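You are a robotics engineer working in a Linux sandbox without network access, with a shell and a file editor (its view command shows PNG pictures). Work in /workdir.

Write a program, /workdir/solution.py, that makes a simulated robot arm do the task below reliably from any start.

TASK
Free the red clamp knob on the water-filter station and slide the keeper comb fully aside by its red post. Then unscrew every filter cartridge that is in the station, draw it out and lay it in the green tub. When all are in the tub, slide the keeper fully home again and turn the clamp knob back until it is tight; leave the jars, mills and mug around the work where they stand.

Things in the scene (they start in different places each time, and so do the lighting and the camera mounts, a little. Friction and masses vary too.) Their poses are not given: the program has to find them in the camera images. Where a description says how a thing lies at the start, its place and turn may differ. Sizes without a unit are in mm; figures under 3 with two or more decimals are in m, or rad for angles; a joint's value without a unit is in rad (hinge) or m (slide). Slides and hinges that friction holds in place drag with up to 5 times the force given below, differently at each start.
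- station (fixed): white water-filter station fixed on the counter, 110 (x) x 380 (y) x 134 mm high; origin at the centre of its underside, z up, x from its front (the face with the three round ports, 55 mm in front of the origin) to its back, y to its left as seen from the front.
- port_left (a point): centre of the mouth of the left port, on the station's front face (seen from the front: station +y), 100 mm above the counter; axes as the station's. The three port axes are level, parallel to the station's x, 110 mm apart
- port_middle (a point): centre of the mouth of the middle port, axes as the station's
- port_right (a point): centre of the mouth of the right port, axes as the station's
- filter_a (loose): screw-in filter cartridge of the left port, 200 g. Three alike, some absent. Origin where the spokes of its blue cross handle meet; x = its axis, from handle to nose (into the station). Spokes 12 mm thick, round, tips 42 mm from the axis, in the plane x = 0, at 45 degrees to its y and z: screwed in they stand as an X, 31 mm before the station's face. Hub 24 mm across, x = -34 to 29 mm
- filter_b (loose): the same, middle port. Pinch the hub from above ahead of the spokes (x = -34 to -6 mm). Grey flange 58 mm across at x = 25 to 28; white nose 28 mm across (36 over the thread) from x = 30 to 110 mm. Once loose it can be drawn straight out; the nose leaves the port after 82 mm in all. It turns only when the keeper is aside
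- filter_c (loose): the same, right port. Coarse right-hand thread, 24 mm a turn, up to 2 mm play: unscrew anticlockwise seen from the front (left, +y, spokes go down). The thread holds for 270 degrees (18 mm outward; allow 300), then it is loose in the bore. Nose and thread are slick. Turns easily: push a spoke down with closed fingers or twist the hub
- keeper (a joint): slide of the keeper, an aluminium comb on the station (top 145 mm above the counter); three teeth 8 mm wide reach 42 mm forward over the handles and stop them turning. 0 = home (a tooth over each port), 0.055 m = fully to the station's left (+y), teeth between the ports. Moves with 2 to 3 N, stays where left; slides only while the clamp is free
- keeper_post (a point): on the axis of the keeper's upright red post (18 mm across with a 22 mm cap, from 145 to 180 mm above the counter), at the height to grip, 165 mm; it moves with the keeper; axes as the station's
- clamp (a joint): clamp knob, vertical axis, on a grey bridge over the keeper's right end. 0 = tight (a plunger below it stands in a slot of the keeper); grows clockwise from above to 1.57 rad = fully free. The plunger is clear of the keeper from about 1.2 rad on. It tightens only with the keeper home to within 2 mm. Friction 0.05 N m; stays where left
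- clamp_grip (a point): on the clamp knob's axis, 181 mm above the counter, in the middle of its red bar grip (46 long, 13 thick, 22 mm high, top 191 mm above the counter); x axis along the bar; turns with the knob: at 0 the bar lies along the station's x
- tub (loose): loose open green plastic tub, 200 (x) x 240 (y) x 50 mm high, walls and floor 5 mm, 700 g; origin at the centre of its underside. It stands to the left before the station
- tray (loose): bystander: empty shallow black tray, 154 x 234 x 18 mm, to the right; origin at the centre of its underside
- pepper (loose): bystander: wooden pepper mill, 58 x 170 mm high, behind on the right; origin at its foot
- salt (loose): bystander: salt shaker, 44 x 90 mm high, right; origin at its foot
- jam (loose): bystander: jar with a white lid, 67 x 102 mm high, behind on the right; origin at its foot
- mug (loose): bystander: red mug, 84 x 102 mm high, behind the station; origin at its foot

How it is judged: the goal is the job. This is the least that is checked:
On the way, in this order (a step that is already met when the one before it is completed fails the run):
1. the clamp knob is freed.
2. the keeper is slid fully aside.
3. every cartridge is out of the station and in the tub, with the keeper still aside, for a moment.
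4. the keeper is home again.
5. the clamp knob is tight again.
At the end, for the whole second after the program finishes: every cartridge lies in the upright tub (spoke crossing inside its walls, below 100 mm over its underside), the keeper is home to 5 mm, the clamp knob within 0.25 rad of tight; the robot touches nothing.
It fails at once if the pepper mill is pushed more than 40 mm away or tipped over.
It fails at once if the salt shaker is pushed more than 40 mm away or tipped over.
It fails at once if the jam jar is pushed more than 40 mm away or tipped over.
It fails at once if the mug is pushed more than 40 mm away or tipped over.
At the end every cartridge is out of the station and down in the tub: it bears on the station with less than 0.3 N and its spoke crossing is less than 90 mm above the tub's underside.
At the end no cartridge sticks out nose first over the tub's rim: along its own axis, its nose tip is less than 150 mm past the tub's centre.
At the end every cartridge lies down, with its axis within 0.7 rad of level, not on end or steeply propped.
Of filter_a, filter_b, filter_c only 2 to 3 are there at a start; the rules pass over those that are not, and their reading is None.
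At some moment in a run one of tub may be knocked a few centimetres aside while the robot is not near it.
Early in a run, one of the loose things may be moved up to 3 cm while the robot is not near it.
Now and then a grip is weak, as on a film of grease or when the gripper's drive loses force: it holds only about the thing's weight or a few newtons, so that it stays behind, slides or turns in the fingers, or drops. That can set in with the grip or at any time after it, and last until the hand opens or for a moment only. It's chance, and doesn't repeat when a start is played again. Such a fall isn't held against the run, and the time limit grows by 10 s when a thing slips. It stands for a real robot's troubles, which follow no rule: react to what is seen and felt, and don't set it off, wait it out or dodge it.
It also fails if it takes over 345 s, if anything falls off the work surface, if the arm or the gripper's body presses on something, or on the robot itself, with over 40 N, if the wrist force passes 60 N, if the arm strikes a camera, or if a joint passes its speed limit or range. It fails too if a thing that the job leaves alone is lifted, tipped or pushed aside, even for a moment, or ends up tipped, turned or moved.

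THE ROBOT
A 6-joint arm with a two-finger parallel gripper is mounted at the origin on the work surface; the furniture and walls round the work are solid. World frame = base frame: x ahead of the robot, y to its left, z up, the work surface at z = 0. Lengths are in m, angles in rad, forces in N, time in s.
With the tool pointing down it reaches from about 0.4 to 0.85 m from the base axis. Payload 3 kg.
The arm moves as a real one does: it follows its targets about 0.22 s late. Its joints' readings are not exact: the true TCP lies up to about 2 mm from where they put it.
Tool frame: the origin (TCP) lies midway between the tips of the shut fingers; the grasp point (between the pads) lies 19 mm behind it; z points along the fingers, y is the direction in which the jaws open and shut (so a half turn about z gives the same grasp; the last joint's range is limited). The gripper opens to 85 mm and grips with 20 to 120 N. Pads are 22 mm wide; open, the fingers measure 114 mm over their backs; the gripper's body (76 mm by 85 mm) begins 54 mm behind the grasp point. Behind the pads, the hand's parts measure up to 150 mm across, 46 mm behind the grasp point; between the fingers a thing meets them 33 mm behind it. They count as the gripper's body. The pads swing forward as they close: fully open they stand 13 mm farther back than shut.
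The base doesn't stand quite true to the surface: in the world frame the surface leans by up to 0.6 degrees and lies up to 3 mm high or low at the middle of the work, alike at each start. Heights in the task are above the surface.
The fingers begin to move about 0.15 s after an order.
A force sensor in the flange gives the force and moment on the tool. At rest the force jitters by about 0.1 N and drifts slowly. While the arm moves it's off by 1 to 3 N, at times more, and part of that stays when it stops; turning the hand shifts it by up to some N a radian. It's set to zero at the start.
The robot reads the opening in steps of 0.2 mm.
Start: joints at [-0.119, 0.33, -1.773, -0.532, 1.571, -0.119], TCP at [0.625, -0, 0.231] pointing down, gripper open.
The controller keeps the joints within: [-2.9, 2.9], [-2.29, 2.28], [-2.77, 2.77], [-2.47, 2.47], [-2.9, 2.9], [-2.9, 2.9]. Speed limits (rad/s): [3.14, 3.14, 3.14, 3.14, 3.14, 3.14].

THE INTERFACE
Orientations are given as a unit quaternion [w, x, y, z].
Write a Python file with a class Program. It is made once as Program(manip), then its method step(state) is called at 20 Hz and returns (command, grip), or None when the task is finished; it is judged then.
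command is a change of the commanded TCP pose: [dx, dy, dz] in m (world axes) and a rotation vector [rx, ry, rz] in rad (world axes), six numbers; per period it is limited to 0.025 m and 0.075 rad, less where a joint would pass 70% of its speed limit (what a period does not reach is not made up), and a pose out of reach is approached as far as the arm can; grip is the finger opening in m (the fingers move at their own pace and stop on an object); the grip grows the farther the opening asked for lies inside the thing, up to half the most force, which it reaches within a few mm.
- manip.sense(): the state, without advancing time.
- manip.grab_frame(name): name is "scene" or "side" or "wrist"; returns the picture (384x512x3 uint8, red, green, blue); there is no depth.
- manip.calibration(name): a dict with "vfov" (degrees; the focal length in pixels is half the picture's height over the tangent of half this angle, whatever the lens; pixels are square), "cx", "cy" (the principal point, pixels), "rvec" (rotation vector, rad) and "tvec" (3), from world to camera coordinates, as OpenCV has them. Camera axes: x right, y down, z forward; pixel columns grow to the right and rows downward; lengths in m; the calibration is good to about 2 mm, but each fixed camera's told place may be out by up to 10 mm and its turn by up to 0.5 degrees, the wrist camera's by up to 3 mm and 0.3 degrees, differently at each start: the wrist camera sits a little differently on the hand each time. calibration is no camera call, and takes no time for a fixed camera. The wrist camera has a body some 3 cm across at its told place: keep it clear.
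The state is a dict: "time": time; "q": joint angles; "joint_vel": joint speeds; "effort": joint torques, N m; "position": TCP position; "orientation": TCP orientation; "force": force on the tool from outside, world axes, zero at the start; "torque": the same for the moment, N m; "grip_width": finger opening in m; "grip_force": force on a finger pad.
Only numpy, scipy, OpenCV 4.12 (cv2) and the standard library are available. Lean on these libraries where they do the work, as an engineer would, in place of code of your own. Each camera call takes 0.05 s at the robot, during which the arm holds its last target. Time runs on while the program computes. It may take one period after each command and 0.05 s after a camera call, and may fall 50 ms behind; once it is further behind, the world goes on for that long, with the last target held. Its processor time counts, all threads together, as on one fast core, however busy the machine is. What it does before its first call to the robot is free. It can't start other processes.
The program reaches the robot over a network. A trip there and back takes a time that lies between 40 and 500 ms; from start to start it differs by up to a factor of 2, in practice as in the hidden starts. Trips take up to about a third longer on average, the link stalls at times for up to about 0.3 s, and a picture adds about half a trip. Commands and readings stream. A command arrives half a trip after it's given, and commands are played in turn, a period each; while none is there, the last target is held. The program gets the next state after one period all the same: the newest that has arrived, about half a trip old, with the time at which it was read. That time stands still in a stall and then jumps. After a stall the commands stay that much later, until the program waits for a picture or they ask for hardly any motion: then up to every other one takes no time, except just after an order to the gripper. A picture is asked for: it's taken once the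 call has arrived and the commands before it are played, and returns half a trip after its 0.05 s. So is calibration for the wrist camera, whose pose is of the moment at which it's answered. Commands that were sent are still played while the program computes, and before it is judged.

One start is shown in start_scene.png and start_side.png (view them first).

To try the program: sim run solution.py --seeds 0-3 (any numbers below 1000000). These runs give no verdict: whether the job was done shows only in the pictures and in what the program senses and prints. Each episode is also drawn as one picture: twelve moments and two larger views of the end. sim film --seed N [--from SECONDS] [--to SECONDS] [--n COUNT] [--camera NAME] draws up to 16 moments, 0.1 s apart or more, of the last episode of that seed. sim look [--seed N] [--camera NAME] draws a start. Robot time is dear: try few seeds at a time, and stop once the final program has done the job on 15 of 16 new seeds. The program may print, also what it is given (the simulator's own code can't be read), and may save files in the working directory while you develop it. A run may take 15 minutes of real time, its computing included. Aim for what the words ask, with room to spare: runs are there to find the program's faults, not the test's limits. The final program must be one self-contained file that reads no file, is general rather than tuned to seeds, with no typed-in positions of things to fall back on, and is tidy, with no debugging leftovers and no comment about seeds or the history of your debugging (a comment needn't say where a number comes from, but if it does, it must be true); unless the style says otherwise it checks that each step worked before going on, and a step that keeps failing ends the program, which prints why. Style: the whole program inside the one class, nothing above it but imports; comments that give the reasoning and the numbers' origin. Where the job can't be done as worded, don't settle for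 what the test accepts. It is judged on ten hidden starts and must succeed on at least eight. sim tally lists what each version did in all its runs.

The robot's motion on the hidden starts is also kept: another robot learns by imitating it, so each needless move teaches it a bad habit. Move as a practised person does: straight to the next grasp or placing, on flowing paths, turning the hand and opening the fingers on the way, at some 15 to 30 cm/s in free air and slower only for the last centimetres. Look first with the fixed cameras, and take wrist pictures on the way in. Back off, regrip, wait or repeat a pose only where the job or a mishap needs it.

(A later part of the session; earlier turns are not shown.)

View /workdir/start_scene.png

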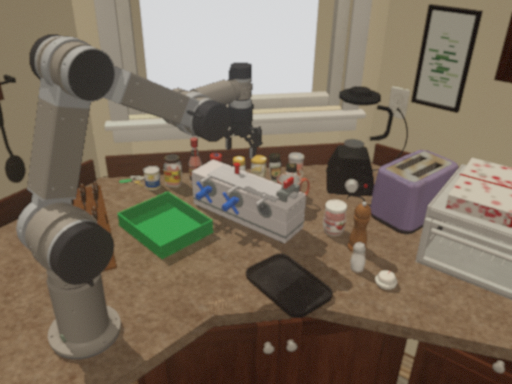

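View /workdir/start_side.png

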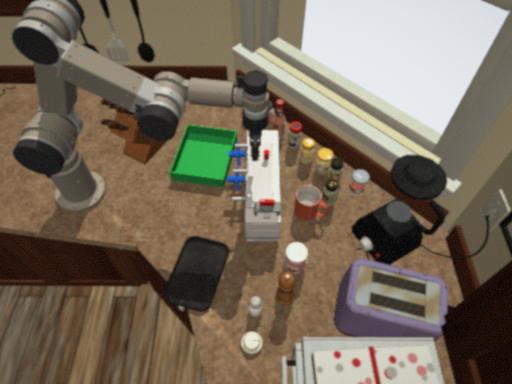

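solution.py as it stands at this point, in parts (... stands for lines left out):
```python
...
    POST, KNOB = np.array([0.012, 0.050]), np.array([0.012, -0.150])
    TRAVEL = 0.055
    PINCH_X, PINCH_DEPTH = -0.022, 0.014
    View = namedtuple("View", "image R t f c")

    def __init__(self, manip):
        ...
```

```bash
cd /workdir; python3 -c "
from rd import *
p,S,P=load()
sv('m2.png',np.hstack([cv2.resize(x[1],None,fx=1.3,fy=1.3,interpolation=cv2.INTER_CUBIC) for x in P[3:]]))"; cp d/r_658_-2.pkl d/keep1.pkl
```

View /workdir/m2.png

View /workdir/m.png

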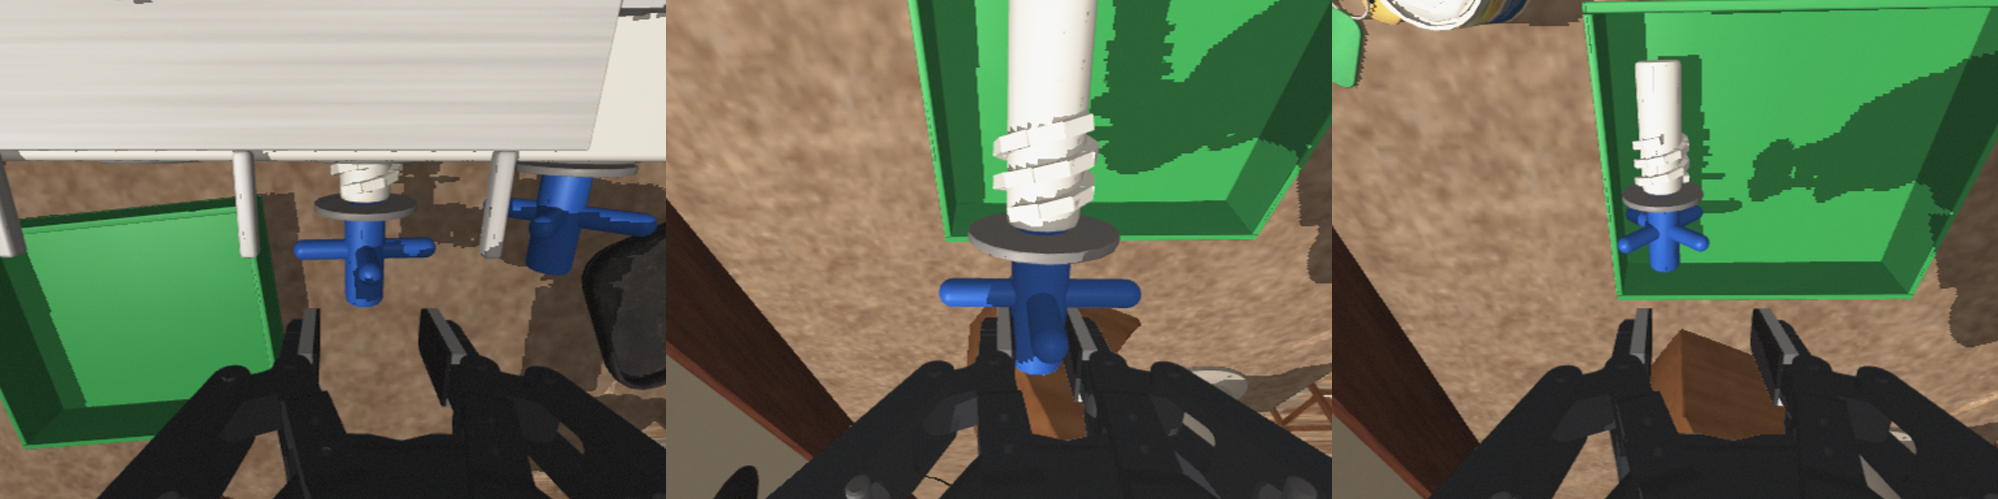

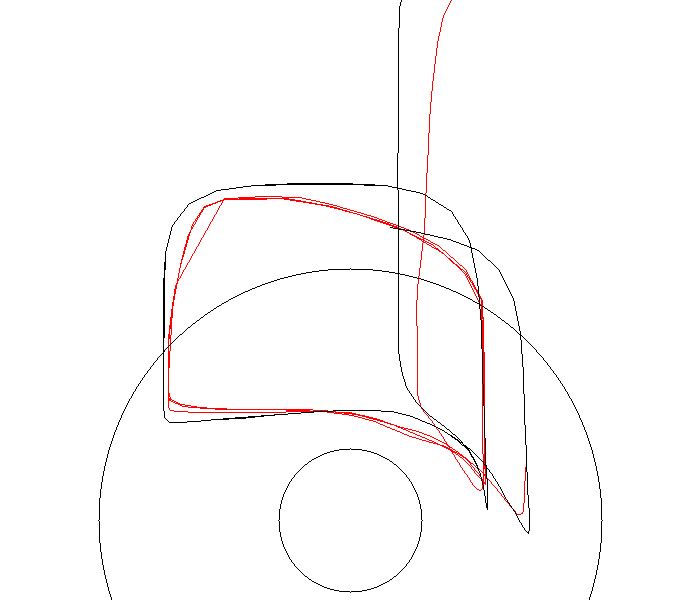

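```bash
cd /workdir; cat > solution.py <<'E'
import itertools
from collections import deque, namedtuple

import cv2
import numpy as np
from scipy.optimize import least_squares
from scipy.spatial.distance import cdist
from scipy.spatial.transform import Rotation


class Program:
    """Frees the keeper, moves every cartridge into the tub and locks the keeper again.

    The job is a generator that yields one command per period. A pose is [x, y, z, yaw, pitch, roll]
    in m and rad (turns about z, y, x). The hand's pose has its origin at the TCP, x towards the wrist
    camera and z up the hand, so zero angles point the fingers down; positive pitch leans it forward.
    Shapes are written in mm. A rigid contact builds up about 20 N per mm, faster than the lagging arm
    can be stopped, so the paths rest on vision and geometry, and force only serves as a last guard.
    """

    DT = 0.05
    FAST = 0.25         # m/s in free air
    TURN_RATE = 1.3     # rad/s, under the controller's 1.5 so that no command is cut short
    TRIES = 4

    # Station frame, from the task text. The places of the post and the knob on the station are not
    # given there and were triangulated from wrist pictures.
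    PORTS = {"left": 0.11, "middle": 0.0, "right": -0.11}
    FACE_X, SPOKES_X, AXIS_Z, TRAVEL = -0.055, -0.086, 0.100, 0.055
    POST, KNOB = (0.012, 0.050), (0.012, -0.150)
    KNOB_FREE = 1.57

    LEAD, THREAD = 0.024, 0.018     # advance per turn, and the advance that frees the thread
    NOSE_X = 0.110
    PINCH_X = -0.022                # the 22 mm pads stay 5 mm clear of the spokes
    PINCH_DEPTH = 0.016             # hub axis behind the fingertips
    OPEN = 0.044                    # 10 mm to spare on either side of the hub
    CARRY_Z = 0.19                  # a cartridge that droops in the grip still clears the tub's load

    View = namedtuple("View", "image R t f c")

    def __init__(self, manip):
        self.manip = manip
        self.grip = 0.085
        self.mount = np.zeros(6)    # error of the wrist camera's told place and turn, tool frame
        self.shift = {"scene": np.zeros(2), "side": np.zeros(2)}    # error of the fixed cameras, pixels
        self.waiting = []           # ports whose cartridge has not been touched yet
        self.laid = []              # poses of the cartridges in the tub, tub frame
        window = np.hanning(9)[1:-1]
        self.window = window / window.sum()
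        self.make_shapes()
        self.script = self.job()

    def step(self, state):
        self.state = state
        try:
            return next(self.script, None)
        except RuntimeError as reason:
            print("Stopped:", reason)
            return None

    def job(self):
        self.sent = np.r_[self.state["position"], 0.0, 0.0, 0.0]
        self.trail = deque(maxlen=len(self.window))
        self.halt()
        yield from self.survey()
        yield from self.turn_knob(0.0, self.KNOB_FREE)
        yield from self.slide_keeper(0.0, self.TRAVEL)
        while self.waiting:
            yield from self.remove_cartridge(self.waiting.pop(0))
        yield from self.slide_keeper(self.TRAVEL, 0.0)
        yield from self.turn_knob(self.KNOB_FREE, 0.0)
        yield from self.tick(len(self.window))
        print(f"Done: {len(self.laid)} cartridges in the tub, keeper home, clamp tight.")

    # ---------------------------------------------------------------- geometry

    @staticmethod
    def turn(pose):
        return Rotation.from_euler("ZYX", pose[3:])

    def place(self, pose, points):
        """Points given in the frame `pose`, expressed in that frame's parent."""
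        return np.asarray(points) @ self.turn(pose).as_matrix().T + pose[:3]

    def local(self, pose, points):
        return (np.asarray(points) - pose[:3]) @ self.turn(pose).as_matrix()

    def compose(self, frame, pose):
        return np.r_[self.place(frame, pose[:3]), (self.turn(frame) * self.turn(pose)).as_euler("ZYX")]

    def relative(self, frame, pose):
        return np.r_[self.local(frame, pose[:3]), (self.turn(frame).inv() * self.turn(pose)).as_euler("ZYX")]

    def at(self, x, y, z, yaw=0.0, pitch=0.0, roll=0.0):
        """World pose of a place on the station; the counter's slight lean is kept out of the angles."""
        return np.r_[self.place(self.station, [x, y, z]), self.station[3] + yaw, pitch, roll]

    def screwed_in(self, port):
        return self.at(self.SPOKES_X, self.PORTS[port], self.AXIS_Z, roll=np.pi / 4)

    def make_shapes(self):
        """Convex point sets for outlines in pictures, and balls (x, y, z, radius) for clearances."""
        ring = np.array([(0, np.cos(a), np.sin(a)) for a in np.arange(16) * np.pi / 8])
        ball = np.array([(np.cos(a), 0, 0) + np.sin(a) * p for a in np.arange(9) * np.pi / 8 for p in ring])
        along = np.array([1, 0, 0])
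        hub = np.r_[12 * ring - 34 * along, 12 * ring + 25 * along]
        spokes = [np.r_[6 * ball + 36 * way, 6 * ball - 36 * way] for way in ring[[0, 4]]]
        self.handle_parts = [part / 1000 for part in (hub, *spokes)]
        self.tub_box = np.array(list(itertools.product((-100, 100), (-120, 120), (0, 50)))) / 1000
        self.knob_box = np.array(list(itertools.product((-23, 23), (-6.5, 6.5), (169, 191)))) / 1000

        self.core_balls = np.array([(x, 0, 0, 12) for x in (-22, -8, 8)]
                                   + [(48, 0, 0, 18), (64, 0, 0, 14), (80, 0, 0, 14), (96, 0, 0, 14)]) / 1000
        self.spoke_balls = np.array([(*(r * p), 6) for p in ring[::4] for r in (18, 27, 36)]) / 1000
        rims = [(*(radius * p + x * along), 2) for x, radius in ((26.5, 27), (108, 12), (-32, 10)) for p in ring]
        self.cartridge_balls = np.r_[self.core_balls, self.spoke_balls, np.array(rims) / 1000]

    @staticmethod
    def hand_balls(opening):
        """Pads, finger links, knuckles, body and camera, from the task's sizes and the camera's told place."""
        half = opening * 500
        finger = [(x, half + y, z, 5) for x in (-6, 6) for y in (5, 10) for z in (5, 14, 23, 32)]
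        finger += [(-11, half + 9, 50, 8), (11, half + 9, 50, 8), (0, half + 25, 52, 8), (0, 58, 85, 14)]
        rest = [(0, 0, 112, 42), (0, 0, 160, 45), (80, 17, 142, 20)]
        return np.r_[finger, np.multiply(finger, (1, -1, 1, 1)), rest] / 1000

    def moved(self, pose, balls):
        return np.c_[self.place(pose, balls[:, :3]), balls[:, 3]]

    def box_clearance(self, balls, frame, boxes):
        """Least gap between balls and boxes, each box given by two corners in mm in `frame`."""
        points, boxes = self.local(frame, balls[:, :3])[:, None], np.array(boxes) / 1000
        outside = np.maximum(boxes[:, 0] - points, points - boxes[:, 1])
        distance = np.linalg.norm(np.maximum(outside, 0), axis=2) + np.minimum(outside.max(2), 0)
        return (distance - balls[:, 3:]).min()

    def station_clearance(self, balls):
        body, teeth = [(-55, -190, 0), (55, 190, 146)], [(-97, -59, 132), (0, 169, 146)]
        post_and_knob = [(-25, -175, 0), (55, 120, 192)]
        return self.box_clearance(balls, self.station, [body, teeth, post_and_knob])

    # ---------------------------------------------------------------- motion

    def tick(self, count=1):
        """Commands a 0.35 s running mean of the goal, which joins straight legs into a flowing path."""
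        for _ in range(count):
            self.trail.append(self.goal)
            pose = self.window @ np.array(self.trail)
            command = np.r_[pose[:3] - self.sent[:3], (self.turn(pose) * self.turn(self.sent).inv()).as_rotvec()]
            self.sent = pose
            yield command, self.grip

    def go(self, pose, speed=FAST, unless=None):
        """Moves the goal straight to `pose`; stops the arm and returns False as soon as `unless` holds."""
        start, way = self.goal, pose - self.goal
        seconds = max(np.linalg.norm(way[:3]) / speed, np.linalg.norm(way[3:]) / self.TURN_RATE)
        count = max(1, int(np.ceil(seconds / self.DT)))
        for i in range(count):
            self.goal = start + way * (i + 1) / count
            yield from self.tick()
            if unless and unless():
                self.halt()
                return False
        return True

    def halt(self):
        """Takes back what the lagging arm has not yet done, as far as one command can."""
        back = self.state["position"] - self.sent[:3]
        self.goal = self.sent + np.r_[back * min(1, 0.015 / (np.linalg.norm(back) + 1e-9)), 0, 0, 0]
        self.trail.extend([self.goal] * len(self.window))

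    def hand(self):
        pointing = Rotation.from_quat(self.state["orientation"], scalar_first=True)
        return np.r_[self.state["position"], (pointing * Rotation.from_euler("x", np.pi)).as_euler("ZYX")]

    def arrive(self, within):
        """Lets the arm catch up with the goal; a radian counts as 0.1 m."""
        for _ in range(20):
            if np.linalg.norm((self.hand() - self.goal) * (1, 1, 1, 0.1, 0.1, 0.1)) < within:
                break
            yield from self.tick()

    def force_guard(self, limit):
        rest = self.state["force"].copy()
        return lambda: np.linalg.norm(self.state["force"] - rest) > limit

    def pinch(self, opening):
        """Closes as the arm covers its last millimetres (the fingers start late) and waits until they stop."""
        yield from self.arrive(0.006)
        self.grip, before = opening, self.state["grip_width"]
        widths = deque(maxlen=3)
        for _ in range(40):
            yield from self.tick()
            widths.append(self.state["grip_width"])
            if len(widths) == 3 and widths[0] < before - 0.001 and np.ptp(widths) < 0.001:
                break

    def release(self, opening):
        """The fingers answer sooner than the arm, so the next move may be ordered 0.15 s after them."""
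        self.grip = opening
        yield from self.tick(3)

    def rise(self, height):
        yield from self.go(np.r_[self.goal[:2], max(height, self.goal[2]), self.goal[3:]], 0.2)

    # ---------------------------------------------------------------- pictures

    @staticmethod
    def project(view, points):
        seen = points @ view.R.T + view.t
        return seen[..., :2] / seen[..., 2:] * view.f + view.c

    @staticmethod
    def on_level(view, pixels, height):
        """Where the rays through `pixels` reach a given height."""
        origin, rays = -view.R.T @ view.t, np.c_[(pixels - view.c) / view.f, np.ones(len(pixels))] @ view.R
        return origin + rays * (height - origin[2]) / rays[:, 2:]

    @staticmethod
    def sample(image, pixels, outside=0.0):
        grid = pixels.astype(np.float32).reshape(-1, pixels.shape[-2], 2)
        return cv2.remap(image, grid, None, cv2.INTER_LINEAR, borderValue=outside).reshape(pixels.shape[:-1])

    @staticmethod
    def colour(view, name):
        """Masks from channel ratios, which hold in light and in shadow."""
        r, g, b = cv2.split(cv2.GaussianBlur(view.image.astype(np.float32), (0, 0), 0.6))
        if name == "red":
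            mask = r > 2 * np.maximum(g, b) + 10
        elif name == "green":
            mask = g > 1.25 * np.maximum(r, b) + 5
        elif name == "blue":
            mask = (b > 1.5 * r + 8) & (b > 1.2 * g)
        elif name == "counter":
            mask = (r > g) & (g > b) & (b < 0.74 * r - 4)
        else:
            mask = np.minimum(r, b) > np.maximum(0.74 * np.maximum(r, g), 60)
        return mask.astype(np.uint8)

    @staticmethod
    def outline(mask):
        contours = cv2.findContours(mask, cv2.RETR_LIST, cv2.CHAIN_APPROX_NONE)[0]
        pixels = np.concatenate([c[:, 0] for c in contours if len(c) > 12] + [np.zeros((0, 2), int)])
        return pixels[((pixels > 1) & (pixels < np.array(mask.shape[::-1]) - 2)).all(1)]

    def beyond(self, view, pose, parts, pixels):
        """How many pixels lie between `pixels` and the outline of convex parts; negative inside."""
        gaps, rotation = [], self.turn(pose).as_matrix()
        for part in parts:
            corners = self.project(view, part @ rotation.T + pose[:3])
            hull = corners[cv2.convexHull(corners.astype(np.float32), returnPoints=False)[:, 0]]
            normal = (np.roll(hull, -1, 0) - hull) @ [[0, -1], [1, 0]]
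            normal /= np.linalg.norm(normal, axis=1, keepdims=True)
            gaps.append((pixels @ normal.T - (hull * normal).sum(1)).max(1))
        return np.min(gaps, axis=0)

    @staticmethod
    def prior(error, spread):
        """A prior cut into 25 small residuals, so that a robust loss does not discard it as an outlier."""
        return np.tile(error / spread / 5, 25)

    def told_view(self, name):
        image, told = self.manip.grab_frame(name), self.manip.calibration(name)
        focal = 0.5 * image.shape[0] / np.tan(np.radians(told["vfov"]) / 2)
        return self.View(image, Rotation.from_rotvec(told["rvec"]).as_matrix(), np.array(told["tvec"]),
                         focal, np.array([told["cx"], told["cy"]]) + self.shift.get(name, 0))

    def tool(self):
        self.state = self.manip.sense()
        return Rotation.from_quat(self.state["orientation"], scalar_first=True).as_matrix(), self.state["position"]

    def mounted(self, image, mount, rotation, position):
        """The wrist camera's view for a given mount error and tool pose."""
        R = self.lens.R @ cv2.Rodrigues(-mount[3:])[0] @ rotation.T
        centre = rotation @ (mount[:3] - self.lens.R.T @ self.lens.t) + position
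        return self.lens._replace(image=image, R=R, t=-R @ centre)

    def wrist_view(self):
        return self.mounted(self.manip.grab_frame("wrist"), self.mount, *self.tool())

    # ---------------------------------------------------------------- finding the station

    def survey(self):
        """Finds the station, the cartridges and the tub, normally without moving."""
        for _ in range(self.TRIES):
            views = [self.told_view(name) for name in (*self.shift, "wrist")]
            rotation, position = self.tool()
            wrist = views[-1]
            self.lens = wrist._replace(R=wrist.R @ rotation, t=wrist.R @ position + wrist.t)
            self.station = self.guess_station(views)
            if self.fit_station(wrist.image, rotation, position):
                break
            yield from self.go(self.at(-0.04, 0.0, 0.26))
            yield from self.arrive(0.001)
        else:
            raise RuntimeError("the station cannot be found in the pictures")
        self.shift = {name: self.align(view) for name, view in zip(self.shift, views)}
        fixed = [view._replace(c=view.c + shift) for view, shift in zip(views, self.shift.values())]
        views = fixed + [self.mounted(wrist.image, self.mount, rotation, position)]
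        self.waiting = [port for port in self.PORTS if np.median([self.blueness(v, port) for v in views]) > 0.3]
        if len(self.waiting) < 2:
            raise RuntimeError("fewer than two cartridges are seen in the station")
        self.tub = self.find_tub(views)

    def landmarks(self):
        return {"red": np.array([(*self.POST, 0.17), (*self.KNOB, 0.182)]),
                "blue": np.array([(self.SPOKES_X - 0.01, y, self.AXIS_Z) for y in self.PORTS.values()])}

    def guess_station(self, views):
        """Slides the pattern of red and blue landmarks over top-down maps of the arm's reach."""
        cell = 0.005
        grid = np.dstack(np.meshgrid(np.arange(0.2, 1.0, cell), np.arange(-0.6, 0.6, cell)))
        layers = []
        for name, points in self.landmarks().items():
            plane = np.dstack([grid, np.full(grid.shape[:2], points[:, 2].mean())])
            maps = [self.sample(self.colour(v, name).astype(np.float32), self.project(v, plane)) for v in views]
            layer = sum(np.sqrt(np.minimum(cv2.GaussianBlur(m, (0, 0), 2), 0.6)) for m in maps)
            layers += [(layer, point) for point in points]
        found = []
        for yaw in np.radians(np.arange(-45, 46, 2)):
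            turn = Rotation.from_euler("z", yaw)
            score = sum(cv2.warpAffine(layer, np.c_[np.eye(2), -turn.apply(point)[:2] / cell], layer.shape[::-1])
                        for layer, point in layers)
            found.append((score.max(), *grid.reshape(-1, 2)[score.argmax()], 0, yaw, 0, 0))
        return np.array(max(found)[1:])

    @staticmethod
    def along(segments, count):
        """Points on edges, and points just ahead of them; an edge has its bright side on the right."""
        points = np.concatenate([np.linspace(a, b, count) for a, b in segments])
        ahead = np.repeat([np.subtract(b, a) for a, b in segments], count, axis=0)
        return np.stack([points, points + 0.01 * ahead]) / 1000

    def hand_edges(self):
        """Edges of the open pads and the palm in the tool frame, fitted to wrist pictures of eight starts."""
        right = [((10.9, 44.2, -48), (10.9, 44.2, -23)), ((10.9, 49.3, -32), (10.9, 49.3, -48)),
                 ((3, 42.7, -13.6), (-5, 42.7, -13.6)), ((13.8, 13, -76.7), (13.8, 8, -76.7))]
        left = [(np.multiply(b, (1, -1, 1)), np.multiply(a, (1, -1, 1))) for a, b in right]
        return self.along(right + left, 8)

    def top_edges(self):
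        """The rim of the station's top where the keeper leaves it bare, a little inside its rounding."""
        x, y, z = 54.5, 189.5, 133.2
        return self.along([((x, 183, z), (x, 40, z)), ((x, 30, z), (x, -115, z)),
                           ((48, -y, z), (-48, -y, z)), ((-x, -184, z), (-x, -152, z)),
                           ((-x, 135, z), (-x, 184, z)), ((-48, y, z), (48, y, z))], 16)

    def normals(self, view, edges):
        pixels, ahead = self.project(view, edges)
        normal = (ahead - pixels) @ [[0, 1], [-1, 0]]
        return pixels, normal / np.linalg.norm(normal, axis=1, keepdims=True)

    def find_edges(self, view, grey, edges, reach, contrast):
        """The steepest rise across each edge point; the normal comes back zero where there is none."""
        pixels, normal = self.normals(view, edges)
        steps = np.arange(-reach, reach + 0.1, 0.25)
        profile = self.sample(grey, pixels[:, None] + steps[:, None] * normal[:, None], np.nan)
        rise = np.nan_to_num(profile[:, 6:] - profile[:, :-6])
        return pixels + steps[3:-3][rise.argmax(1), None] * normal, normal * (rise.max(1) > contrast)[:, None]

    def guess_mount(self, image):
        grey = cv2.GaussianBlur(np.log(image.mean(2, dtype=np.float32) + 15), (0, 0), 0.7)
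        edges = self.hand_edges()
        offsets = np.array(list(itertools.product(np.arange(-8, 9) * 0.0005, repeat=3)))
        pixels, normal = self.project(self.lens, edges[0] - offsets[:, None]), self.normals(self.lens, edges)[1]
        rise = self.sample(grey, pixels + normal) - self.sample(grey, pixels - normal)
        return np.r_[offsets[np.clip(rise, 0, 0.4).sum(1).argmax()], 0, 0, 0]

    def post_offset(self, view, station):
        """How far the red blob nearest the post's cap lies from where the cap should be."""
        cap = self.place(station, (*self.POST, 0.178))
        _, _, stats, centres = cv2.connectedComponentsWithStats(self.colour(view, "red"))
        blobs = self.on_level(view, centres[1:][stats[1:, cv2.CC_STAT_AREA] > 200], cap[2])
        return min(blobs - cap, key=np.linalg.norm, default=np.ones(3))[:2]

    def fit_station(self, image, *tool):
        """Fits the station and the camera's mount to one wrist picture of the top's rim and the fingers.

        Seeing both at once gives the station's place relative to the real fingers, to about 1 mm.
        """
        hand, top, in_tool = self.hand_edges(), self.top_edges(), (np.eye(3), np.zeros(3))
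        smooth = cv2.GaussianBlur(image.astype(np.float32), (0, 0), 0.7)
        bright = smooth.min(2)
        pale = 200 * bright / (smooth.max(2) + 5)    # blind to shadows, for the wide searches
        x = np.r_[self.station, self.guess_mount(image)]
        x[:2] += np.clip(self.post_offset(self.mounted(image, x[6:], *tool), x[:6]), -0.03, 0.03)
        # The counter's height and lean and the mount's errors are small by the task's limits.
        spread = np.r_[1, 1, 0.002, 1, 0.004, 0.004, [0.002] * 6]

        def scenes(x):
            return ((self.mounted(image, x[6:], *tool), self.place(x[:6], top)),
                    (self.mounted(image, x[6:], *in_tool), hand))

        def misfit(x):
            errors = [((self.project(view, edges[0]) - pixels) * normal).sum(1)
                      for (view, edges), (pixels, normal) in zip(scenes(x), seen)]
            return np.concatenate(errors + [self.prior(x, spread)])

        for reach, grey, loss in ((14, pale, "soft_l1"), (6, pale, "cauchy"), (3, bright, "cauchy")):
            (outer, rim), (inner, _) = scenes(x)
            seen = self.find_edges(outer, grey, rim, reach, 15), self.find_edges(inner, smooth.mean(2), hand, 3, 4)
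            fit = least_squares(misfit, x, loss=loss, x_scale=0.001, ftol=1e-4)
            x = fit.x
        found = seen[0][1].any(1)
        share = np.mean(found & (np.abs(fit.fun[:len(found)]) < 1.2))
        if share < 0.6 or np.linalg.norm(self.post_offset(self.mounted(image, x[6:], *tool), x[:6])) > 0.004:
            return False
        self.station, self.mount = x[:6], x[6:]
        return True

    def align(self, view):
        """The pixel shift that puts a fixed camera's landmarks on the station, whose place is now known."""
        shifts = np.array(list(itertools.product(np.arange(-10, 10.1, 0.5), repeat=2)))
        score = 0
        for name, points in self.landmarks().items():
            blurred = cv2.GaussianBlur(self.colour(view, name).astype(np.float32), (0, 0), 2.5)
            pixels = self.project(view, self.place(self.station, points))
            score = score + self.sample(blurred, pixels + shifts[:, None]).sum(1)
        return shifts[score.argmax()]

    def blueness(self, view, port):
        points = self.place(self.screwed_in(port), np.r_[self.core_balls[:3], self.spoke_balls][:, :3])
        blue = cv2.dilate(self.colour(view, "blue"), np.ones((3, 3))).astype(np.float32)
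        return self.sample(blue, self.project(view, points)).mean()

    # ---------------------------------------------------------------- finding the tub and the cartridges

    def fit_tub(self, views, guesses):
        """Fits the tub's outline where green meets the counter; None if that does not match."""
        seen = []
        for view in views:
            pixels = self.outline(cv2.morphologyEx(self.colour(view, "green"), cv2.MORPH_OPEN, np.ones((3, 3))))
            counter = cv2.dilate(cv2.erode(self.colour(view, "counter"), np.ones((3, 3))), np.ones((9, 9)))
            pixels = pixels[counter[pixels[:, 1], pixels[:, 0]] > 0]
            seen.append(pixels[::1 + len(pixels) // 150])
        count = sum(map(len, seen))
        if count < 40:
            return None

        def pose(x):
            counter = self.place(self.station, self.local(self.station, (*x[:2], 0)) * (1, 1, 0))
            return np.r_[x[:2], counter[2], (x[2] + np.pi / 2) % np.pi - np.pi / 2, 0, 0]

        def misfit(x, guess):
            tub = pose(x)
            gaps = [self.beyond(view, tub, [self.tub_box], pixels) + 0.5 for view, pixels in zip(views, seen)]
            return np.concatenate(gaps + [(x - guess) / (0.05, 0.05, 0.5)])

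        fits = []
        for guess in guesses:
            x = guess = guess[[0, 1, 3]]
            for loss in ("soft_l1", "cauchy"):
                fit = least_squares(misfit, x, args=(guess,), loss=loss, x_scale=(1, 1, 8), ftol=3e-3)
                x = fit.x
            fits.append(fit)
        best = min(fits, key=lambda fit: fit.cost)
        return pose(best.x) if np.mean(np.abs(best.fun[:count]) < 2.5) > 0.7 else None

    def find_tub(self, views):
        """Finds the tub afresh, starting from the largest green patch in the two fixed views."""
        patches = []
        for view in views[:2]:
            _, _, stats, centres = cv2.connectedComponentsWithStats(self.colour(view, "green"))
            patches += zip(stats[1:, cv2.CC_STAT_AREA], self.on_level(view, centres[1:], 0.025).tolist())
        tub = self.fit_tub(views, [np.r_[max(patches)[1], yaw] for yaw in (-1, 0, 1)]) if patches else None
        if tub is None:
            raise RuntimeError("the tub cannot be found in the pictures")
        return tub

    def update_tub(self, view):
        """The tub may have been knocked aside, and the cartridges in it may have rolled."""
        tub = self.fit_tub([view], [self.tub])
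        self.tub = self.find_tub([*map(self.told_view, self.shift), view]) if tub is None else tub
        for i, pose in enumerate(self.laid):
            seen = self.fit_cartridge([view], [self.compose(self.tub, pose)], (0.015, 0.015, 0.002, 0.2, 0.05, 0.2))
            if seen is not None:
                self.laid[i] = self.relative(self.tub, seen)

    def unexplained(self, view, pixels, known):
        for pose in known:
            pixels = pixels[self.beyond(view, pose, self.handle_parts, pixels) > 3]
        return pixels

    def fit_cartridge(self, views, guesses, spread, known=()):
        """Fits a cartridge near the best of the guesses, ignoring the `known` ones; None if nothing matches.

        The blue outline must lie on the handle's, no part may cover bare counter or tub, and the nose
        should be white, which tells the two ends apart.
        """
        balls = np.r_[self.spoke_balls, self.core_balls]
        seen = []
        for view in views:
            bare = self.colour(view, "counter") | self.colour(view, "green")
            bare = cv2.morphologyEx(bare, cv2.MORPH_OPEN, np.ones((3, 3)))
            room = cv2.distanceTransform(1 - bare, cv2.DIST_L2, 3) - cv2.distanceTransform(bare, cv2.DIST_L2, 3)
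            white = cv2.blur(self.colour(view, "white").astype(np.float32), (15, 15))
            centres = np.array(guesses)[:, :3]
            scale = view.f / (view.R @ centres.mean(0) + view.t)[2]
            pixels = self.outline(self.colour(view, "blue"))
            pixels = pixels[cdist(pixels, self.project(view, centres)).min(1) < (0.048 + spread[1]) * scale]
            pixels = self.unexplained(view, pixels, known)
            seen.append((view, pixels[::1 + len(pixels) // 120], room, white, scale))
        count = sum(len(pixels) for _, pixels, *_ in seen)
        if count < 40:
            return None

        def misfit(x, guess):
            """x is the pose, then the pixels by which the blue mask falls short of the true outline."""
            gaps, rest, points = [], [], self.place(x[:6], balls[:, :3])
            for view, pixels, room, white, scale in seen:
                spots = self.project(view, points)
                gaps.append(self.beyond(view, x[:6], self.handle_parts, pixels) + x[6])
                rest.append(np.maximum(balls[:, 3] * scale - 2 - self.sample(room, spots, 99.0), 0))
                rest.append(2 - 2 * self.sample(white, spots[-4:], 1.0))
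            return np.concatenate(gaps + rest + [self.prior(x - guess, np.r_[spread, 0.3])])

        # The unknowns are counted from 1 so that the finite differences get one step size throughout.
        starts = sorted((np.r_[guess, 0.3] for guess in guesses), key=lambda x: np.log1p(misfit(x, x) ** 2 / 9).sum())
        unit = np.array([1, 1, 1, 25, 25, 25, 300]) / 100
        fits = [(least_squares(lambda d: misfit(start + (d - 1) * unit, start), np.ones(7), loss="soft_l1",
                               diff_step=0.02, ftol=3e-3, max_nfev=20), start) for start in starts[:6]]
        best, start = min(fits, key=lambda pair: pair[0].cost)
        return (start + (best.x - 1) * unit)[:6] if np.mean(np.abs(best.fun[:count]) < 2) > 0.5 else None

    def blue_spots(self, view, known, thickness):
        """Pixels deep inside blue patches that no known cartridge accounts for, the deepest first."""
        depth = cv2.distanceTransform(self.colour(view, "blue"), cv2.DIST_L2, 3)
        peaks = (depth > thickness) & (depth == cv2.dilate(depth, np.ones((15, 15))))
        pixels = self.unexplained(view, np.argwhere(peaks)[:, ::-1], known)
        return pixels[np.argsort(-depth[pixels[:, 1], pixels[:, 0]])]

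    def find_cartridge(self, view, known):
        """A cartridge lying anyhow in a wrist picture: flat on the counter, propped up, or in a port."""
        for pixel in self.blue_spots(view, known, 4)[:3]:
            guesses = [np.r_[self.on_level(view, pixel[None], height)[0], yaw, pitch, roll]
                       for height, pitch in ((0.035, 0.15), (0.04, -0.4), (0.075, 0.45), (self.AXIS_Z, 0))
                       for yaw in np.arange(-8, 8) * np.pi / 8 for roll in (0, np.pi / 4)]
            pose = self.fit_cartridge([view], guesses, (0.02, 0.015, 0.015, 0.5, 0.2, 0.5), known)
            if pose is not None:
                return pose
        return None

    # ---------------------------------------------------------------- clamp knob and keeper

    def knob_angle(self, view):
        pixels = self.outline(self.colour(view, "red"))
        centre = self.project(view, self.place(self.station, (*self.KNOB, 0.18)))
        pixels = pixels[np.linalg.norm(pixels - centre, axis=1) < 60]
        if len(pixels) < 40:
            raise RuntimeError("the clamp knob cannot be seen")
        angles = np.linspace(0, self.KNOB_FREE, 31)
        gaps = [self.beyond(view, self.at(*self.KNOB, 0, -a), [self.knob_box], pixels) for a in angles]
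        return angles[np.minimum(np.abs(gaps), 3).sum(1).argmin()]

    def turn_knob(self, angle, end):
        """The flat pads lock onto the bar, so it has followed the hand if they are still 13 mm apart."""
        height = 0.175    # the fingertips stay 6 mm above the knob's disc
        for _ in range(self.TRIES):
            self.grip = 0.034
            yield from self.go(self.at(*self.KNOB, 0.215, -angle))
            yield from self.go(self.at(*self.KNOB, 0.205, -angle), 0.05)
            yield from self.go(self.at(*self.KNOB, height, -angle), 0.1)
            yield from self.pinch(0.009)
            past = end + 0.03 * np.sign(end - self.KNOB_FREE / 2)    # seats the knob against its stop
            yield from self.go(self.at(*self.KNOB, height, -past))
            yield from self.arrive(0.004)
            turned = 0.010 < self.state["grip_width"] < 0.014
            yield from self.release(0.036 if turned else 0.06)
            yield from self.go(self.at(*self.KNOB, 0.22, -past), 0.15)
            if turned:
                return
            print("The clamp knob did not follow the hand; gripping it again.")
            yield from self.arrive(0.002)
            angle = self.knob_angle(self.wrist_view())
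        raise RuntimeError("the clamp knob will not turn")

    def slide_keeper(self, slide, end):
        """Grips the post with the jaws along the slide, so that a pad pushes it and friction is not needed."""
        x, y = self.POST
        way, height = np.sign(end - slide), 0.154    # the fingertips stay 9 mm above the keeper

        def drag():
            return abs(self.turn(self.station).inv().apply(self.state["force"] - rest)[1])

        def reached():
            """If the jaws are forced wider than the post's 22 mm cap, the post trails the TCP."""
            trailing = max(self.state["grip_width"] - 0.022, 0) / 2
            return self.local(self.station, self.state["position"])[1] - y - way * trailing

        for _ in range(self.TRIES):
            self.grip = 0.042
            yield from self.go(self.at(x, y + slide, 0.215))
            yield from self.go(self.at(x, y + slide, 0.203), 0.06)
            yield from self.go(self.at(x, y + slide, height), 0.12)
            rest = self.state["force"].copy()
            yield from self.pinch(0.0195)    # a light grip, about 30 N
            yield from self.go(self.at(x, y + end, height), 0.08)
            # Sideways the arm yields about 0.3 mm per N: make up for the drag, plus 1 mm to meet the stop.
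            sliding = drag()
            past = 0.001 + 0.0003 * min(sliding, 16)
            for _ in range(3):
                yield from self.go(self.at(x, y + end + way * past, height), 0.02)
                for _ in range(14):
                    yield from self.tick()
                    if way * (end - reached()) < 0:
                        break
                if way * (end - reached()) < 0.0003 or drag() > sliding + 2:
                    break
                past += 0.001
            slide, held = reached(), self.state["grip_width"]
            yield from self.release(max(0.042, held + 0.01))
            yield from self.go(self.at(x, y + end, 0.215), 0.2)
            if held > 0.020 and way * (end - slide) < 0.002:
                return
            print(f"The keeper stopped at {slide * 1000:.0f} mm; gripping it again.")
        raise RuntimeError("the keeper will not slide to its stop")

    # ---------------------------------------------------------------- cartridges

    def remove_cartridge(self, port):
        pose = yield from self.loosen(port)
        count = len(self.laid) + 1
        for _ in range(self.TRIES + 1):
            pose = yield from self.transfer(pose)
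            if pose is None:
                print(f"The {port} cartridge is not where it should be; looking for it.")
                pose = yield from self.search(count)
            if pose is None:
                return
            if self.lies_in_tub(pose):
                self.laid.append(self.relative(self.tub, pose))
                return
        raise RuntimeError(f"the {port} cartridge will not stay in the hand")

    def unscrew(self, y, advance, strokes):
        """Sweeps the upright spoke over to the left with shut fingers, a quarter turn a stroke.

        Twisting the hub is no good here: the teeth and the next handle leave the hand little room to roll.
        The rubber pads lock on a spoke's round tip, so the fingers go down beside it, 31 mm right of the
        axis and 5 mm short of the tooth there, and push on its shank. The first stroke finds an X and
        starts between its upper spokes, so four strokes make 45 + 3 * 90 degrees, less the play.
        Points are in mm left of and above the port's axis, and allow for the corners that the lag cuts.
        """
        blocked = None

        def to(turned, left, up, speed):
            x = self.SPOKES_X - min(advance + self.LEAD * turned / 360, self.THREAD + 0.004)
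            if not (yield from self.go(self.at(x, y + left / 1000, self.AXIS_Z + up / 1000), speed, blocked)):
                raise InterruptedError

        self.grip = 0.0
        fresh = advance < self.LEAD / 16
        try:
            yield from to(0, 8 if fresh else -20, 90, self.FAST)
            blocked = self.force_guard(20)
            for stroke in range(strokes):
                upright = 90 * stroke - 45 * fresh
                if upright < 0:
                    yield from to(0, 7, 55, 0.12)
                    yield from to(0, 7, 22, 0.09)
                else:
                    yield from to(upright, -31, 57, 0.16)
                    yield from to(upright, -31, 16, 0.12)
                    yield from self.tick(3)
                    yield from to(upright + 50, 10, 20, 0.09)
                yield from to(upright + 70, 22, 13, 0.07)
                yield from to(upright + 90, 23, 1, 0.05)
                yield from self.tick(3)
                yield from to(upright + 90, 22, 57, 0.16)
        except InterruptedError:
            print("The fingers caught on a spoke; backing off.")
            yield from self.rise(self.at(0, y, self.AXIS_Z + 0.06)[2])

    def loosen(self, port):
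        """Unscrews a cartridge until a picture shows that its thread is free, and returns its pose."""
        y, advance, strokes = self.PORTS[port], 0.0, 4
        for _ in range(self.TRIES):
            yield from self.unscrew(y, advance, strokes)
            self.grip = self.OPEN
            yield from self.go(self.at(self.SPOKES_X - self.THREAD + self.PINCH_X - 0.008, y, 0.155, pitch=0.12), 0.15)
            yield from self.arrive(0.008)
            # The handle sags 2 mm in the play of the bore.
            guesses = [self.at(self.SPOKES_X - out, y, self.AXIS_Z - 0.002, roll=roll)
                       for out, roll in ((0.020, 0), (0.012, np.pi / 4), (0.003, 0))]
            view = self.wrist_view()
            for tried in (guesses[:1], guesses):
                pose = self.fit_cartridge([view], tried, (0.01, 0.001, 0.0005, 0.01, 0.02, 0.5))
                if pose is not None:
                    break
            else:
                raise RuntimeError(f"the {port} cartridge cannot be seen in its port")
            advance = self.SPOKES_X - self.local(self.station, pose[:3])[0]
            self.note = (advance, np.degrees(pose[5]))
            if advance > self.THREAD - 0.001:
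                return pose
            print(f"The {port} cartridge is only {advance * 1000:.0f} mm out; turning on.")
            strokes = int(np.ceil((self.THREAD + 0.001 - advance) / (self.LEAD / 4)))
        raise RuntimeError(f"the {port} cartridge will not unscrew")

    def in_port(self, pose):
        x, _, z = self.local(self.station, pose[:3])
        return z > self.AXIS_Z - 0.02 and x + self.NOSE_X > self.FACE_X and abs(pose[3] - self.station[3]) < 0.3

    def lies_in_tub(self, pose):
        crossing, nose = self.local(self.tub, self.place(pose, [(0, 0, 0), (self.NOSE_X, 0, 0)]))
        return bool((np.abs(crossing) < (0.09, 0.11, 0.08)).all() and (np.abs(nose[:2]) < (0.11, 0.13)).all()
                    and abs(np.sin(pose[4])) < np.sin(0.6))

    def others(self):
        return [self.compose(self.tub, pose) for pose in self.laid] + [self.screwed_in(p) for p in self.waiting]

    def grasp(self, pose, x, angles):
        hand = np.r_[self.place(pose, (x, 0, 0)), angles]
        return np.r_[self.place(hand, (0, 0, -self.PINCH_DEPTH)), angles]

    def choose_grasp(self, pose):
        """For a cartridge out of its port: the grasp that clears everything and does not cramp the arm."""
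        walls = [[(x, -120, 0), (x + 5, 120, 50)] for x in (-100, 95)]
        walls += [[(-100, y, 0), (100, y + 5, 50)] for y in (-120, 115)] + [[(-900, -900, -50), (900, 900, 5)]]
        things = np.concatenate([self.moved(pose, self.spoke_balls)]
                                + [self.moved(other, self.cartridge_balls) for other in self.others()])
        opened, closed = self.hand_balls(self.OPEN), self.hand_balls(0.024)
        options = []
        for x, flip, pitch, roll in itertools.product((self.PINCH_X, -0.027, 0.075), (0, np.pi),
                                                      (0, 0.25, 0.45, -0.25, -0.45), (0, 0.35, -0.35)):
            yaw = (pose[3] + flip + np.pi) % (2 * np.pi) - np.pi
            hand = self.grasp(pose, x, (yaw, pitch, roll))
            # The last joint must reach the yaw, and the wrist, 227 mm up the hand, should stay 0.53 m out.
            wrist = np.linalg.norm(self.place(hand, (0, 0, 0.227))[:2])
            if abs(yaw) > 2.2 or wrist < min(0.5, np.linalg.norm(hand[:2]) - 0.01):
                continue
            balls = self.moved(hand, np.concatenate([closed] + [opened + (0, 0, up, 0) for up in (0, 0.025, 0.05)]))
            gap = min(self.station_clearance(balls), self.box_clearance(balls, self.tub, walls),
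                      (cdist(balls[:, :3], things[:, :3]) - balls[:, 3:] - things[:, 3]).min())
            cost = 4 * max(0.53 - wrist, 0) + 0.3 * (x > 0) + 0.1 * (flip > 0) + 0.1 * np.hypot(pitch, roll)
            if gap > -0.002:
                options.append((cost - 150 * min(gap, 0.005), hand.tolist()))
        if not options:
            raise RuntimeError("a cartridge lies where the hand has no room to grip it")
        return np.array(min(options)[1])

    def transfer(self, pose):
        """Takes a cartridge from `pose` to the tub; returns where it is then seen, or None if it was lost."""
        ported = self.in_port(pose)
        if ported:
            # The slight lean keeps the arm's wrist high while the hand draws towards the base.
            hand = self.grasp(pose, self.PINCH_X, (self.station[3], 0.12, 0))
        else:
            hand = self.choose_grasp(pose)
            yield from self.go(np.r_[self.place(hand, (0, 0, 0.1)), hand[3:]])
            yield from self.arrive(0.002)
            known = self.others()
            closer = self.fit_cartridge([self.found_in, self.wrist_view()], [pose], (0.02, 0.01, 0.02, 0.3, 0.3, 0.5), known)
            pose = pose if closer is None else closer
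            hand = self.choose_grasp(pose)
        self.grip = self.OPEN
        above = np.r_[self.place(hand, (0, 0, 0.055)), hand[3:]]
        if np.linalg.norm(above[:2] - self.goal[:2]) > 0.015 or not ported:
            yield from self.go(above, 0.15)
            yield from self.arrive(0.008)
        else:
            yield from self.go(above, 0.1)
        if not (yield from self.go(hand, 0.12 if ported else 0.05, self.force_guard(15))):
            return None
        yield from self.pinch(0.010)
        held = self.relative(hand, pose)
        if self.lost() or not (yield from self.draw_out(pose, ported)):
            return None
        return (yield from self.lay(held))

    def lost(self):
        """The fingers are asked for 10 mm, so they close well past the 24 mm hub once it is gone."""
        return self.state["grip_width"] < 0.017

    def draw_out(self, pose, ported):
        """Draws the nose clear of the port and, while lifting, of the teeth, which reach 42 mm forward."""
        start, away = self.goal, np.r_[-np.cos(self.station[3]), -np.sin(self.station[3]), 0, 0, 0, 0]
        up = np.array([0, 0, 1, 0, 0, 0])
        points = self.local(self.station, self.place(pose, self.cartridge_balls[:, :3]))
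        inside = points[np.abs(points[:, 1]) < 0.21, 0].max(initial=-1) - self.FACE_X
        stuck = self.force_guard(25)

        def weak():
            """While the bore still carries the cartridge, a failing grip can be renewed without a drop."""
            return self.lost() or stuck() or self.state["grip_force"] < 15

        if ported:
            # Rising 3 mm takes out the sag, so that the nose runs free in the bore.
            if not ((yield from self.go(start + 0.008 * away + 0.002 * up, 0.025, weak))
                    and (yield from self.go(start + max(inside - 0.025, 0.008) * away + 0.003 * up, 0.12, weak))):
                return False
            clear = start + (inside + 0.018) * away + 0.003 * up
        else:
            clear = start + max(inside + 0.075, 0) * away + 0.02 * up
        lifted = np.r_[(clear + 0.034 * ported * away)[:2], 0.165, start[3:]] + (0, 0, 0, 0, 0.15 * ported, 0)
        return (yield from self.go(clear, 0.12, self.lost)) and (yield from self.go(lifted, self.FAST, self.lost))

    def plan_lay(self, held):
        """Hand poses for touching down nose first and for letting go, and the cartridge's pose then.

        The hand leans forward by up to 28 degrees: that keeps the arm's wrist away from its shoulder and
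        above the things that stand near the base. The cartridge pivots in the pads once its nose is down.
        The hand also rolls until the spokes stand 10 degrees past upright, so that each cartridge tips to
        the left when let go and the free room stays in one piece on the right.
        """
        pinched = self.local(held, (0, 0, self.PINCH_DEPTH)) * (1, 0, 0)
        spin = (held[5] + np.pi / 4) % (np.pi / 2) - np.pi / 4
        roll = np.clip(-0.17 - spin, -0.25, 0) if abs(spin) < 0.3 and abs(held[3]) < 1 else 0.0
        things = np.concatenate([self.moved(pose, self.cartridge_balls) for pose in self.laid] + [np.zeros((0, 4))])

        def rest_height(balls, margin):
            """How high the balls must stay to clear the floor, the rim and the other cartridges."""
            on_rim = (np.abs(balls[:, :2]) + balls[:, 3:] + margin / 2 > (0.095, 0.115)).any(1)
            height = (np.where(on_rim, 0.05, 0.005) + balls[:, 3] - balls[:, 2]).max()
            overlap = (balls[:, 3:] + things[:, 3] + margin) ** 2 - cdist(balls[:, :2], things[:, :2]) ** 2
            over = things[:, 2] + np.sqrt(np.maximum(overlap, 0)) - balls[:, 2:3]
            return over[overlap > 0].max(initial=height)

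        lean = np.interp(np.linalg.norm(self.tub[:2]), (0.49, 0.57), (0.49, 0.38))
        for pitch in np.arange(lean, 0, -0.05):
            hand = np.array([0, 0, 0, 0, pitch, roll])
            first = self.compose(hand, held)
            last = np.r_[first[:4], min(first[4], 0.3), first[5]]    # at 0.3 rad the low spoke is 5 mm up
            last[:3] += self.place(first, pinched) - self.place(last, pinched)
            cartridge = self.moved(last, self.cartridge_balls)
            balls = np.r_[cartridge, self.moved(hand, self.hand_balls(self.OPEN))]
            centre = (cartridge[:, :2].max(0) + cartridge[:, :2].min(0)) / 2
            options = []
            for x, y in itertools.product((0.008, -0.008), np.arange(0.06, -0.069, -0.008)):
                offset = np.r_[(x, y) - centre, 0, 0]
                height = rest_height(balls + offset, 0.003)
                cost = height + 0.3 * rest_height(balls + offset, 0.009) - 0.02 * y - 0.03 * x
                options.append((cost, *offset[:2], height))
            hand[:3] = min(options)[1:]
            if self.station_clearance(self.moved(self.compose(self.tub, hand), self.hand_balls(self.OPEN))) > 0.01:
                break
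        swing = self.place(last, (self.NOSE_X, 0, 0)) - self.place(first, (self.NOSE_X, 0, 0))
        last[:3] += hand[:3]
        touch = hand + np.r_[swing, 0, 0, 0]
        return self.compose(self.tub, touch), self.compose(self.tub, hand), self.compose(self.tub, last)

    def lay(self, held):
        """Carries the cartridge over the tub, checks both in a picture, lays it down and looks at it."""
        touch, _, _ = self.plan_lay(held)
        if not (yield from self.go(np.r_[touch[:2], self.CARRY_Z, touch[3:]], self.FAST, self.lost)):
            return None
        yield from self.arrive(0.015)
        view = self.wrist_view()
        if self.lost():
            return None
        self.update_tub(view)
        held = self.seen_in_hand(view, held)
        touch, down, pose = self.plan_lay(held)
        up = np.array([0, 0, 1, 0, 0, 0])
        if np.linalg.norm(touch[:2] - self.goal[:2]) > 0.01:    # be over the free place before the rim
            yield from self.go(np.r_[touch[:2], max(touch[2] + 0.07, 0.13), touch[3:]], 0.15)
        yield from self.go(touch + 0.015 * up, 0.2)
        yield from self.go(touch, 0.08)
        yield from self.go(down, 0.05, self.force_guard(20))
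        yield from self.arrive(0.004)
        yield from self.release(self.OPEN)
        yield from self.go(np.r_[self.place(self.goal, (0, 0, 0.05)), self.goal[3:]], 0.15)
        yield from self.go(np.r_[self.goal[:2], self.CARRY_Z, self.goal[3], 0.25, 0])
        yield from self.tick(5)
        self.found_in = view = self.wrist_view()
        known = self.others()
        tub = self.fit_tub([view], [self.tub])
        self.tub = self.tub if tub is None else tub
        # At rest it lies on flange and nose, its spokes an X, having tipped about 2 cm to the side.
        guesses = [np.r_[self.place(pose, (0, 0, 0))[:2] + side * np.array([-np.sin(pose[3]), np.cos(pose[3])]),
                         self.tub[2] + 0.038, pose[3], 0.15, np.pi / 4] for side in (0.018, -0.01)]
        return self.fit_cartridge([view], guesses, (0.015, 0.012, 0.005, 0.2, 0.1, 0.3), known)

    def seen_in_hand(self, view, held):
        """The cartridge's pose in the hand now: in a weak grip it may have slid or swung nose down."""
        hand, pivot = self.hand(), np.array([0, 0, self.PINCH_DEPTH, 0, 0, 0])
        guesses = [self.compose(hand, self.compose(pivot + (0, 0, 0, 0, swing, 0), held - pivot))
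                   for swing in np.array([0, 0.3, 0.6, 0.9]) * np.sign(np.cos(held[3]))]
        for tried in (guesses[:1], guesses):
            pose = self.fit_cartridge([view], tried, (0.004, 0.002, 0.004, 0.05, 0.15, 0.1))
            if pose is not None:
                return self.relative(hand, pose)
        return held

    def look_at(self, spot):
        """A wrist picture from 0.22 m up with the spot in the open, ahead of the fingers."""
        reach = np.array(spot[:2]) - (0.03, 0)
        reach *= max(1, 0.4 / np.linalg.norm(reach))
        yield from self.go(np.r_[reach, 0.22, 0, 0, 0])
        yield from self.arrive(0.002)
        self.found_in = self.wrist_view()
        return self.found_in

    def search(self, count):
        """Looks for a lost cartridge where it left the hand, in the tub, and where the fixed cameras see blue.

        Returns its pose, or None if all `count` cartridges turn out to lie in the tub.
        """
        here = self.place(self.hand(), (0.02, 0, 0))
        yield from self.release(self.OPEN + 0.01)
        yield from self.rise(0.17)
        waiting = [self.screwed_in(port) for port in self.waiting]
        if np.linalg.norm(here[:2] - self.tub[:2]) > 0.1:
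            view = yield from self.look_at(here)
            pose = self.find_cartridge(view, self.others())
            if pose is not None and np.linalg.norm(pose[:2] - self.tub[:2]) > 0.15:
                return pose

        view = yield from self.look_at(self.tub)
        self.update_tub(view)
        poses = []
        while len(poses) < count and (pose := self.find_cartridge(view, waiting + poses)) is not None:
            poses.append(pose)
        strays = [pose for pose in poses if not self.lies_in_tub(pose)]
        if len(poses) == count or strays:
            self.laid = [self.relative(self.tub, pose) for pose in poses if self.lies_in_tub(pose)]
            return strays[0] if strays else None

        spots = np.concatenate([self.on_level(view, self.blue_spots(view, self.others(), 1.5), 0.04)
                                for view in map(self.told_view, self.shift)])
        for spot in sorted(spots, key=lambda spot: np.linalg.norm(spot - here))[:self.TRIES]:
            if np.linalg.norm(spot[:2] - here[:2]) < 0.4 and np.linalg.norm(spot[:2]) < 0.75:
                view = yield from self.look_at(spot)
                pose = self.find_cartridge(view, self.others())
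                if pose is not None:
                    return pose
        raise RuntimeError("a cartridge was dropped and cannot be found")
E
cat > harness.py <<'E'

import pickle as _pk, time as _tm
_Base=Program
class _M:
    def __init__(s,m,o): s.m=m;s.o=o
    def sense(s): return s.m.sense()
    def calibration(s,n): return s.m.calibration(n)
    def grab_frame(s,n):
        im=s.m.grab_frame(n); s.o._q.append(('pic',n,im,s.m.sense(),s.m.calibration(n) if n!='wrist' else None)); return im
def _f(p): return None if p is None else np.r_[p[:3]*1000,np.degrees(p[3:])].round().astype(int).tolist()
class Program(_Base):
    def __init__(s,m):
        s._q=[]; s._f=None; super().__init__(_M(m,s))
    def _where(s):
        g=s.script;L=[]
        while g is not None and getattr(g,'gi_frame',None) is not None:
            L.append(g.gi_frame.f_code.co_name); g=g.gi_yieldfrom
        return '/'.join(x for x in L[1:] if x not in('tick','remove_cartridge'))
    def loosen(s,port):
        p=yield from super().loosen(port); print('%.1f'%s.state['time'],port,'out',(s.local(s.station,p[:3])*1000+(86,-1000*s.PORTS[port],-100)).round(1),'spin %.0f'%np.degrees(p[5])); return p
    def seen_in_hand(s,v,h):
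        r=super().seen_in_hand(v,h); print('   held',_f(h),_f(r),'SAME' if r is h else '','tub',_f(s.tub)); return r
    def lay(s,h):
        r=yield from super().lay(h); print('   laid',None if r is None else _f(s.relative(s.tub,r)),[_f(x) for x in s.laid]); return r
    def find_cartridge(s,v,k):
        r=super().find_cartridge(v,k); print('   found %.1f'%s.state['time'],_f(r)); return r
    def choose_grasp(s,p):
        r=super().choose_grasp(p); print('   grasp',_f(p),_f(r)); return r
    def step(s,st):
        r=super().step(st)
        if s._f is None:
            name='/workdir/d/r_%d_%d.pkl'%(round(s.station[0]*1000),round(s.station[1]*1000)); print(name,_f(s.station),_f(s.tub),s.waiting); s._f=open(name,'wb')
            v={k:getattr(s,k,None) for k in('station','mount','tub','shift')}; v['lens']=tuple(s.lens); _pk.dump(v,s._f)
        s._q.append(('st',st,s.sent.copy(),s.grip,s._where()))
        for x in s._q: _pk.dump(x,s._f)
        s._q.clear(); s._f.flush()
        return r
E
sed -i '/self.note = /d' solution.py
sed -i "s/return p.wrist_view((im,Ro.from_quat(st\['orientation'\],scalar_first=True).as_matrix(),st\['position'\]))/return p.mounted(im,p.mount,Ro.from_quat(st['orientation'],scalar_first=True).as_matrix(),st['position'])/; s/Rs=Ro.from_rotvec(\[\*p.station\[4:6\],0\])\*Ro.from_rotvec(\[0,0,p.station\[3\]\])/Rs=p.turn(p.station)/" rd.py
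sed -i "s/Ri=(Ro.from_rotvec(\[\*p.station\[4:6\],0\])\*Ro.from_rotvec(\[0,0,p.station\[3\]\])).inv()/Ri=p.turn(p.station).inv()/" sweep.py
cat >> rd.py <<'E'
def f6(p): return None if p is None else np.r_[p[:3]*1000,np.degrees(p[3:])].round(1).tolist()
def drawc(p,v,poses,tub=None):
    im=v.image.copy()
    for pose in poses:
        if pose is None: continue
        for part in p.handle_parts+[p.cartridge_balls[-48:-32,:3],p.cartridge_balls[-32:-16,:3]]:
            h=cv2.convexHull(p.project(v,p.place(pose,part)).astype(np.float32)); cv2.polylines(im,[(h*16).astype(np.int32)],1,(255,255,0),1,cv2.LINE_AA,4)
    if tub is not None:
        h=cv2.convexHull(p.project(v,p.place(tub,p.tub_box)).astype(np.float32)); cv2.polylines(im,[(h*16).astype(np.int32)],1,(255,0,255),1,cv2.LINE_AA,4)
    return im
E
cat > off.py <<'E'
from rd import *
import time
class M:
    def __init__(s,d): s.d=d
    def grab_frame(s,n): return s.d[n]
    def calibration(s,n): return s.d[n+'_c']
    def sense(s): return s.d['st']
for d in D:
    p=Program(M(d)); t=time.time(); p.step(d['st']); print(round(time.time()-t,2),p.waiting,f6(p.station),f6(p.tub))
p,S,P=load('d/keep1.pkl'); p.station[4:6]=p.station[4:6][::-1].copy(); p.tub=np.r_[p.tub[:2],0,p.tub[2],0,0]
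V=[view(p,x) for x in P[3:]]; ims=[]
T=lambda f,*a:(t:=time.time(),r:=f(*a),print(round(time.time()-t,3),f.__name__,f6(r) if not isinstance(r,tuple) else [f6(x) for x in r]))[1]
c=T(p.fit_cartridge,[V[0]],[p.at(-.106,0,.098)],(0.01, 0.001, 0.0005, 0.01, 0.02, 0.5)); print(f6(p.relative(p.station,c))); 
c2=T(p.find_cartridge,V[0],[p.screwed_in('right')]); print(f6(p.relative(p.station,c2)));ims.append(drawc(p,V[0],[c,c2]))
held=p.relative(p.at(-.127,0,.0867),c); print(f6(held)); p.state=P[4][2]
h=T(p.seen_in_hand,V[1],held); tub=T(p.fit_tub,[V[1]],[p.tub]); ims.append(drawc(p,V[1],[p.compose(p.hand(),h)],tub))
for off in ((.06,.05,0,.2),(-.06,.05,0,-.2),(.05,-.06,0,.3)): T(p.fit_tub,[V[1]],[p.tub+(*off,0,0)])
T(p.plan_lay,h)
c=T(p.find_cartridge,V[2],[]); ims.append(drawc(p,V[2],[c])); p.laid=[p.relative(p.tub,c)]; print(f6(p.laid[0])); T(p.plan_lay,h);p.laid=[];T(p.choose_grasp,c)
sv('m.png',cv2.resize(np.hstack(ims),None,fx=1.3,fy=1.3))
E
OMP_NUM_THREADS=1 python3 off.py
```

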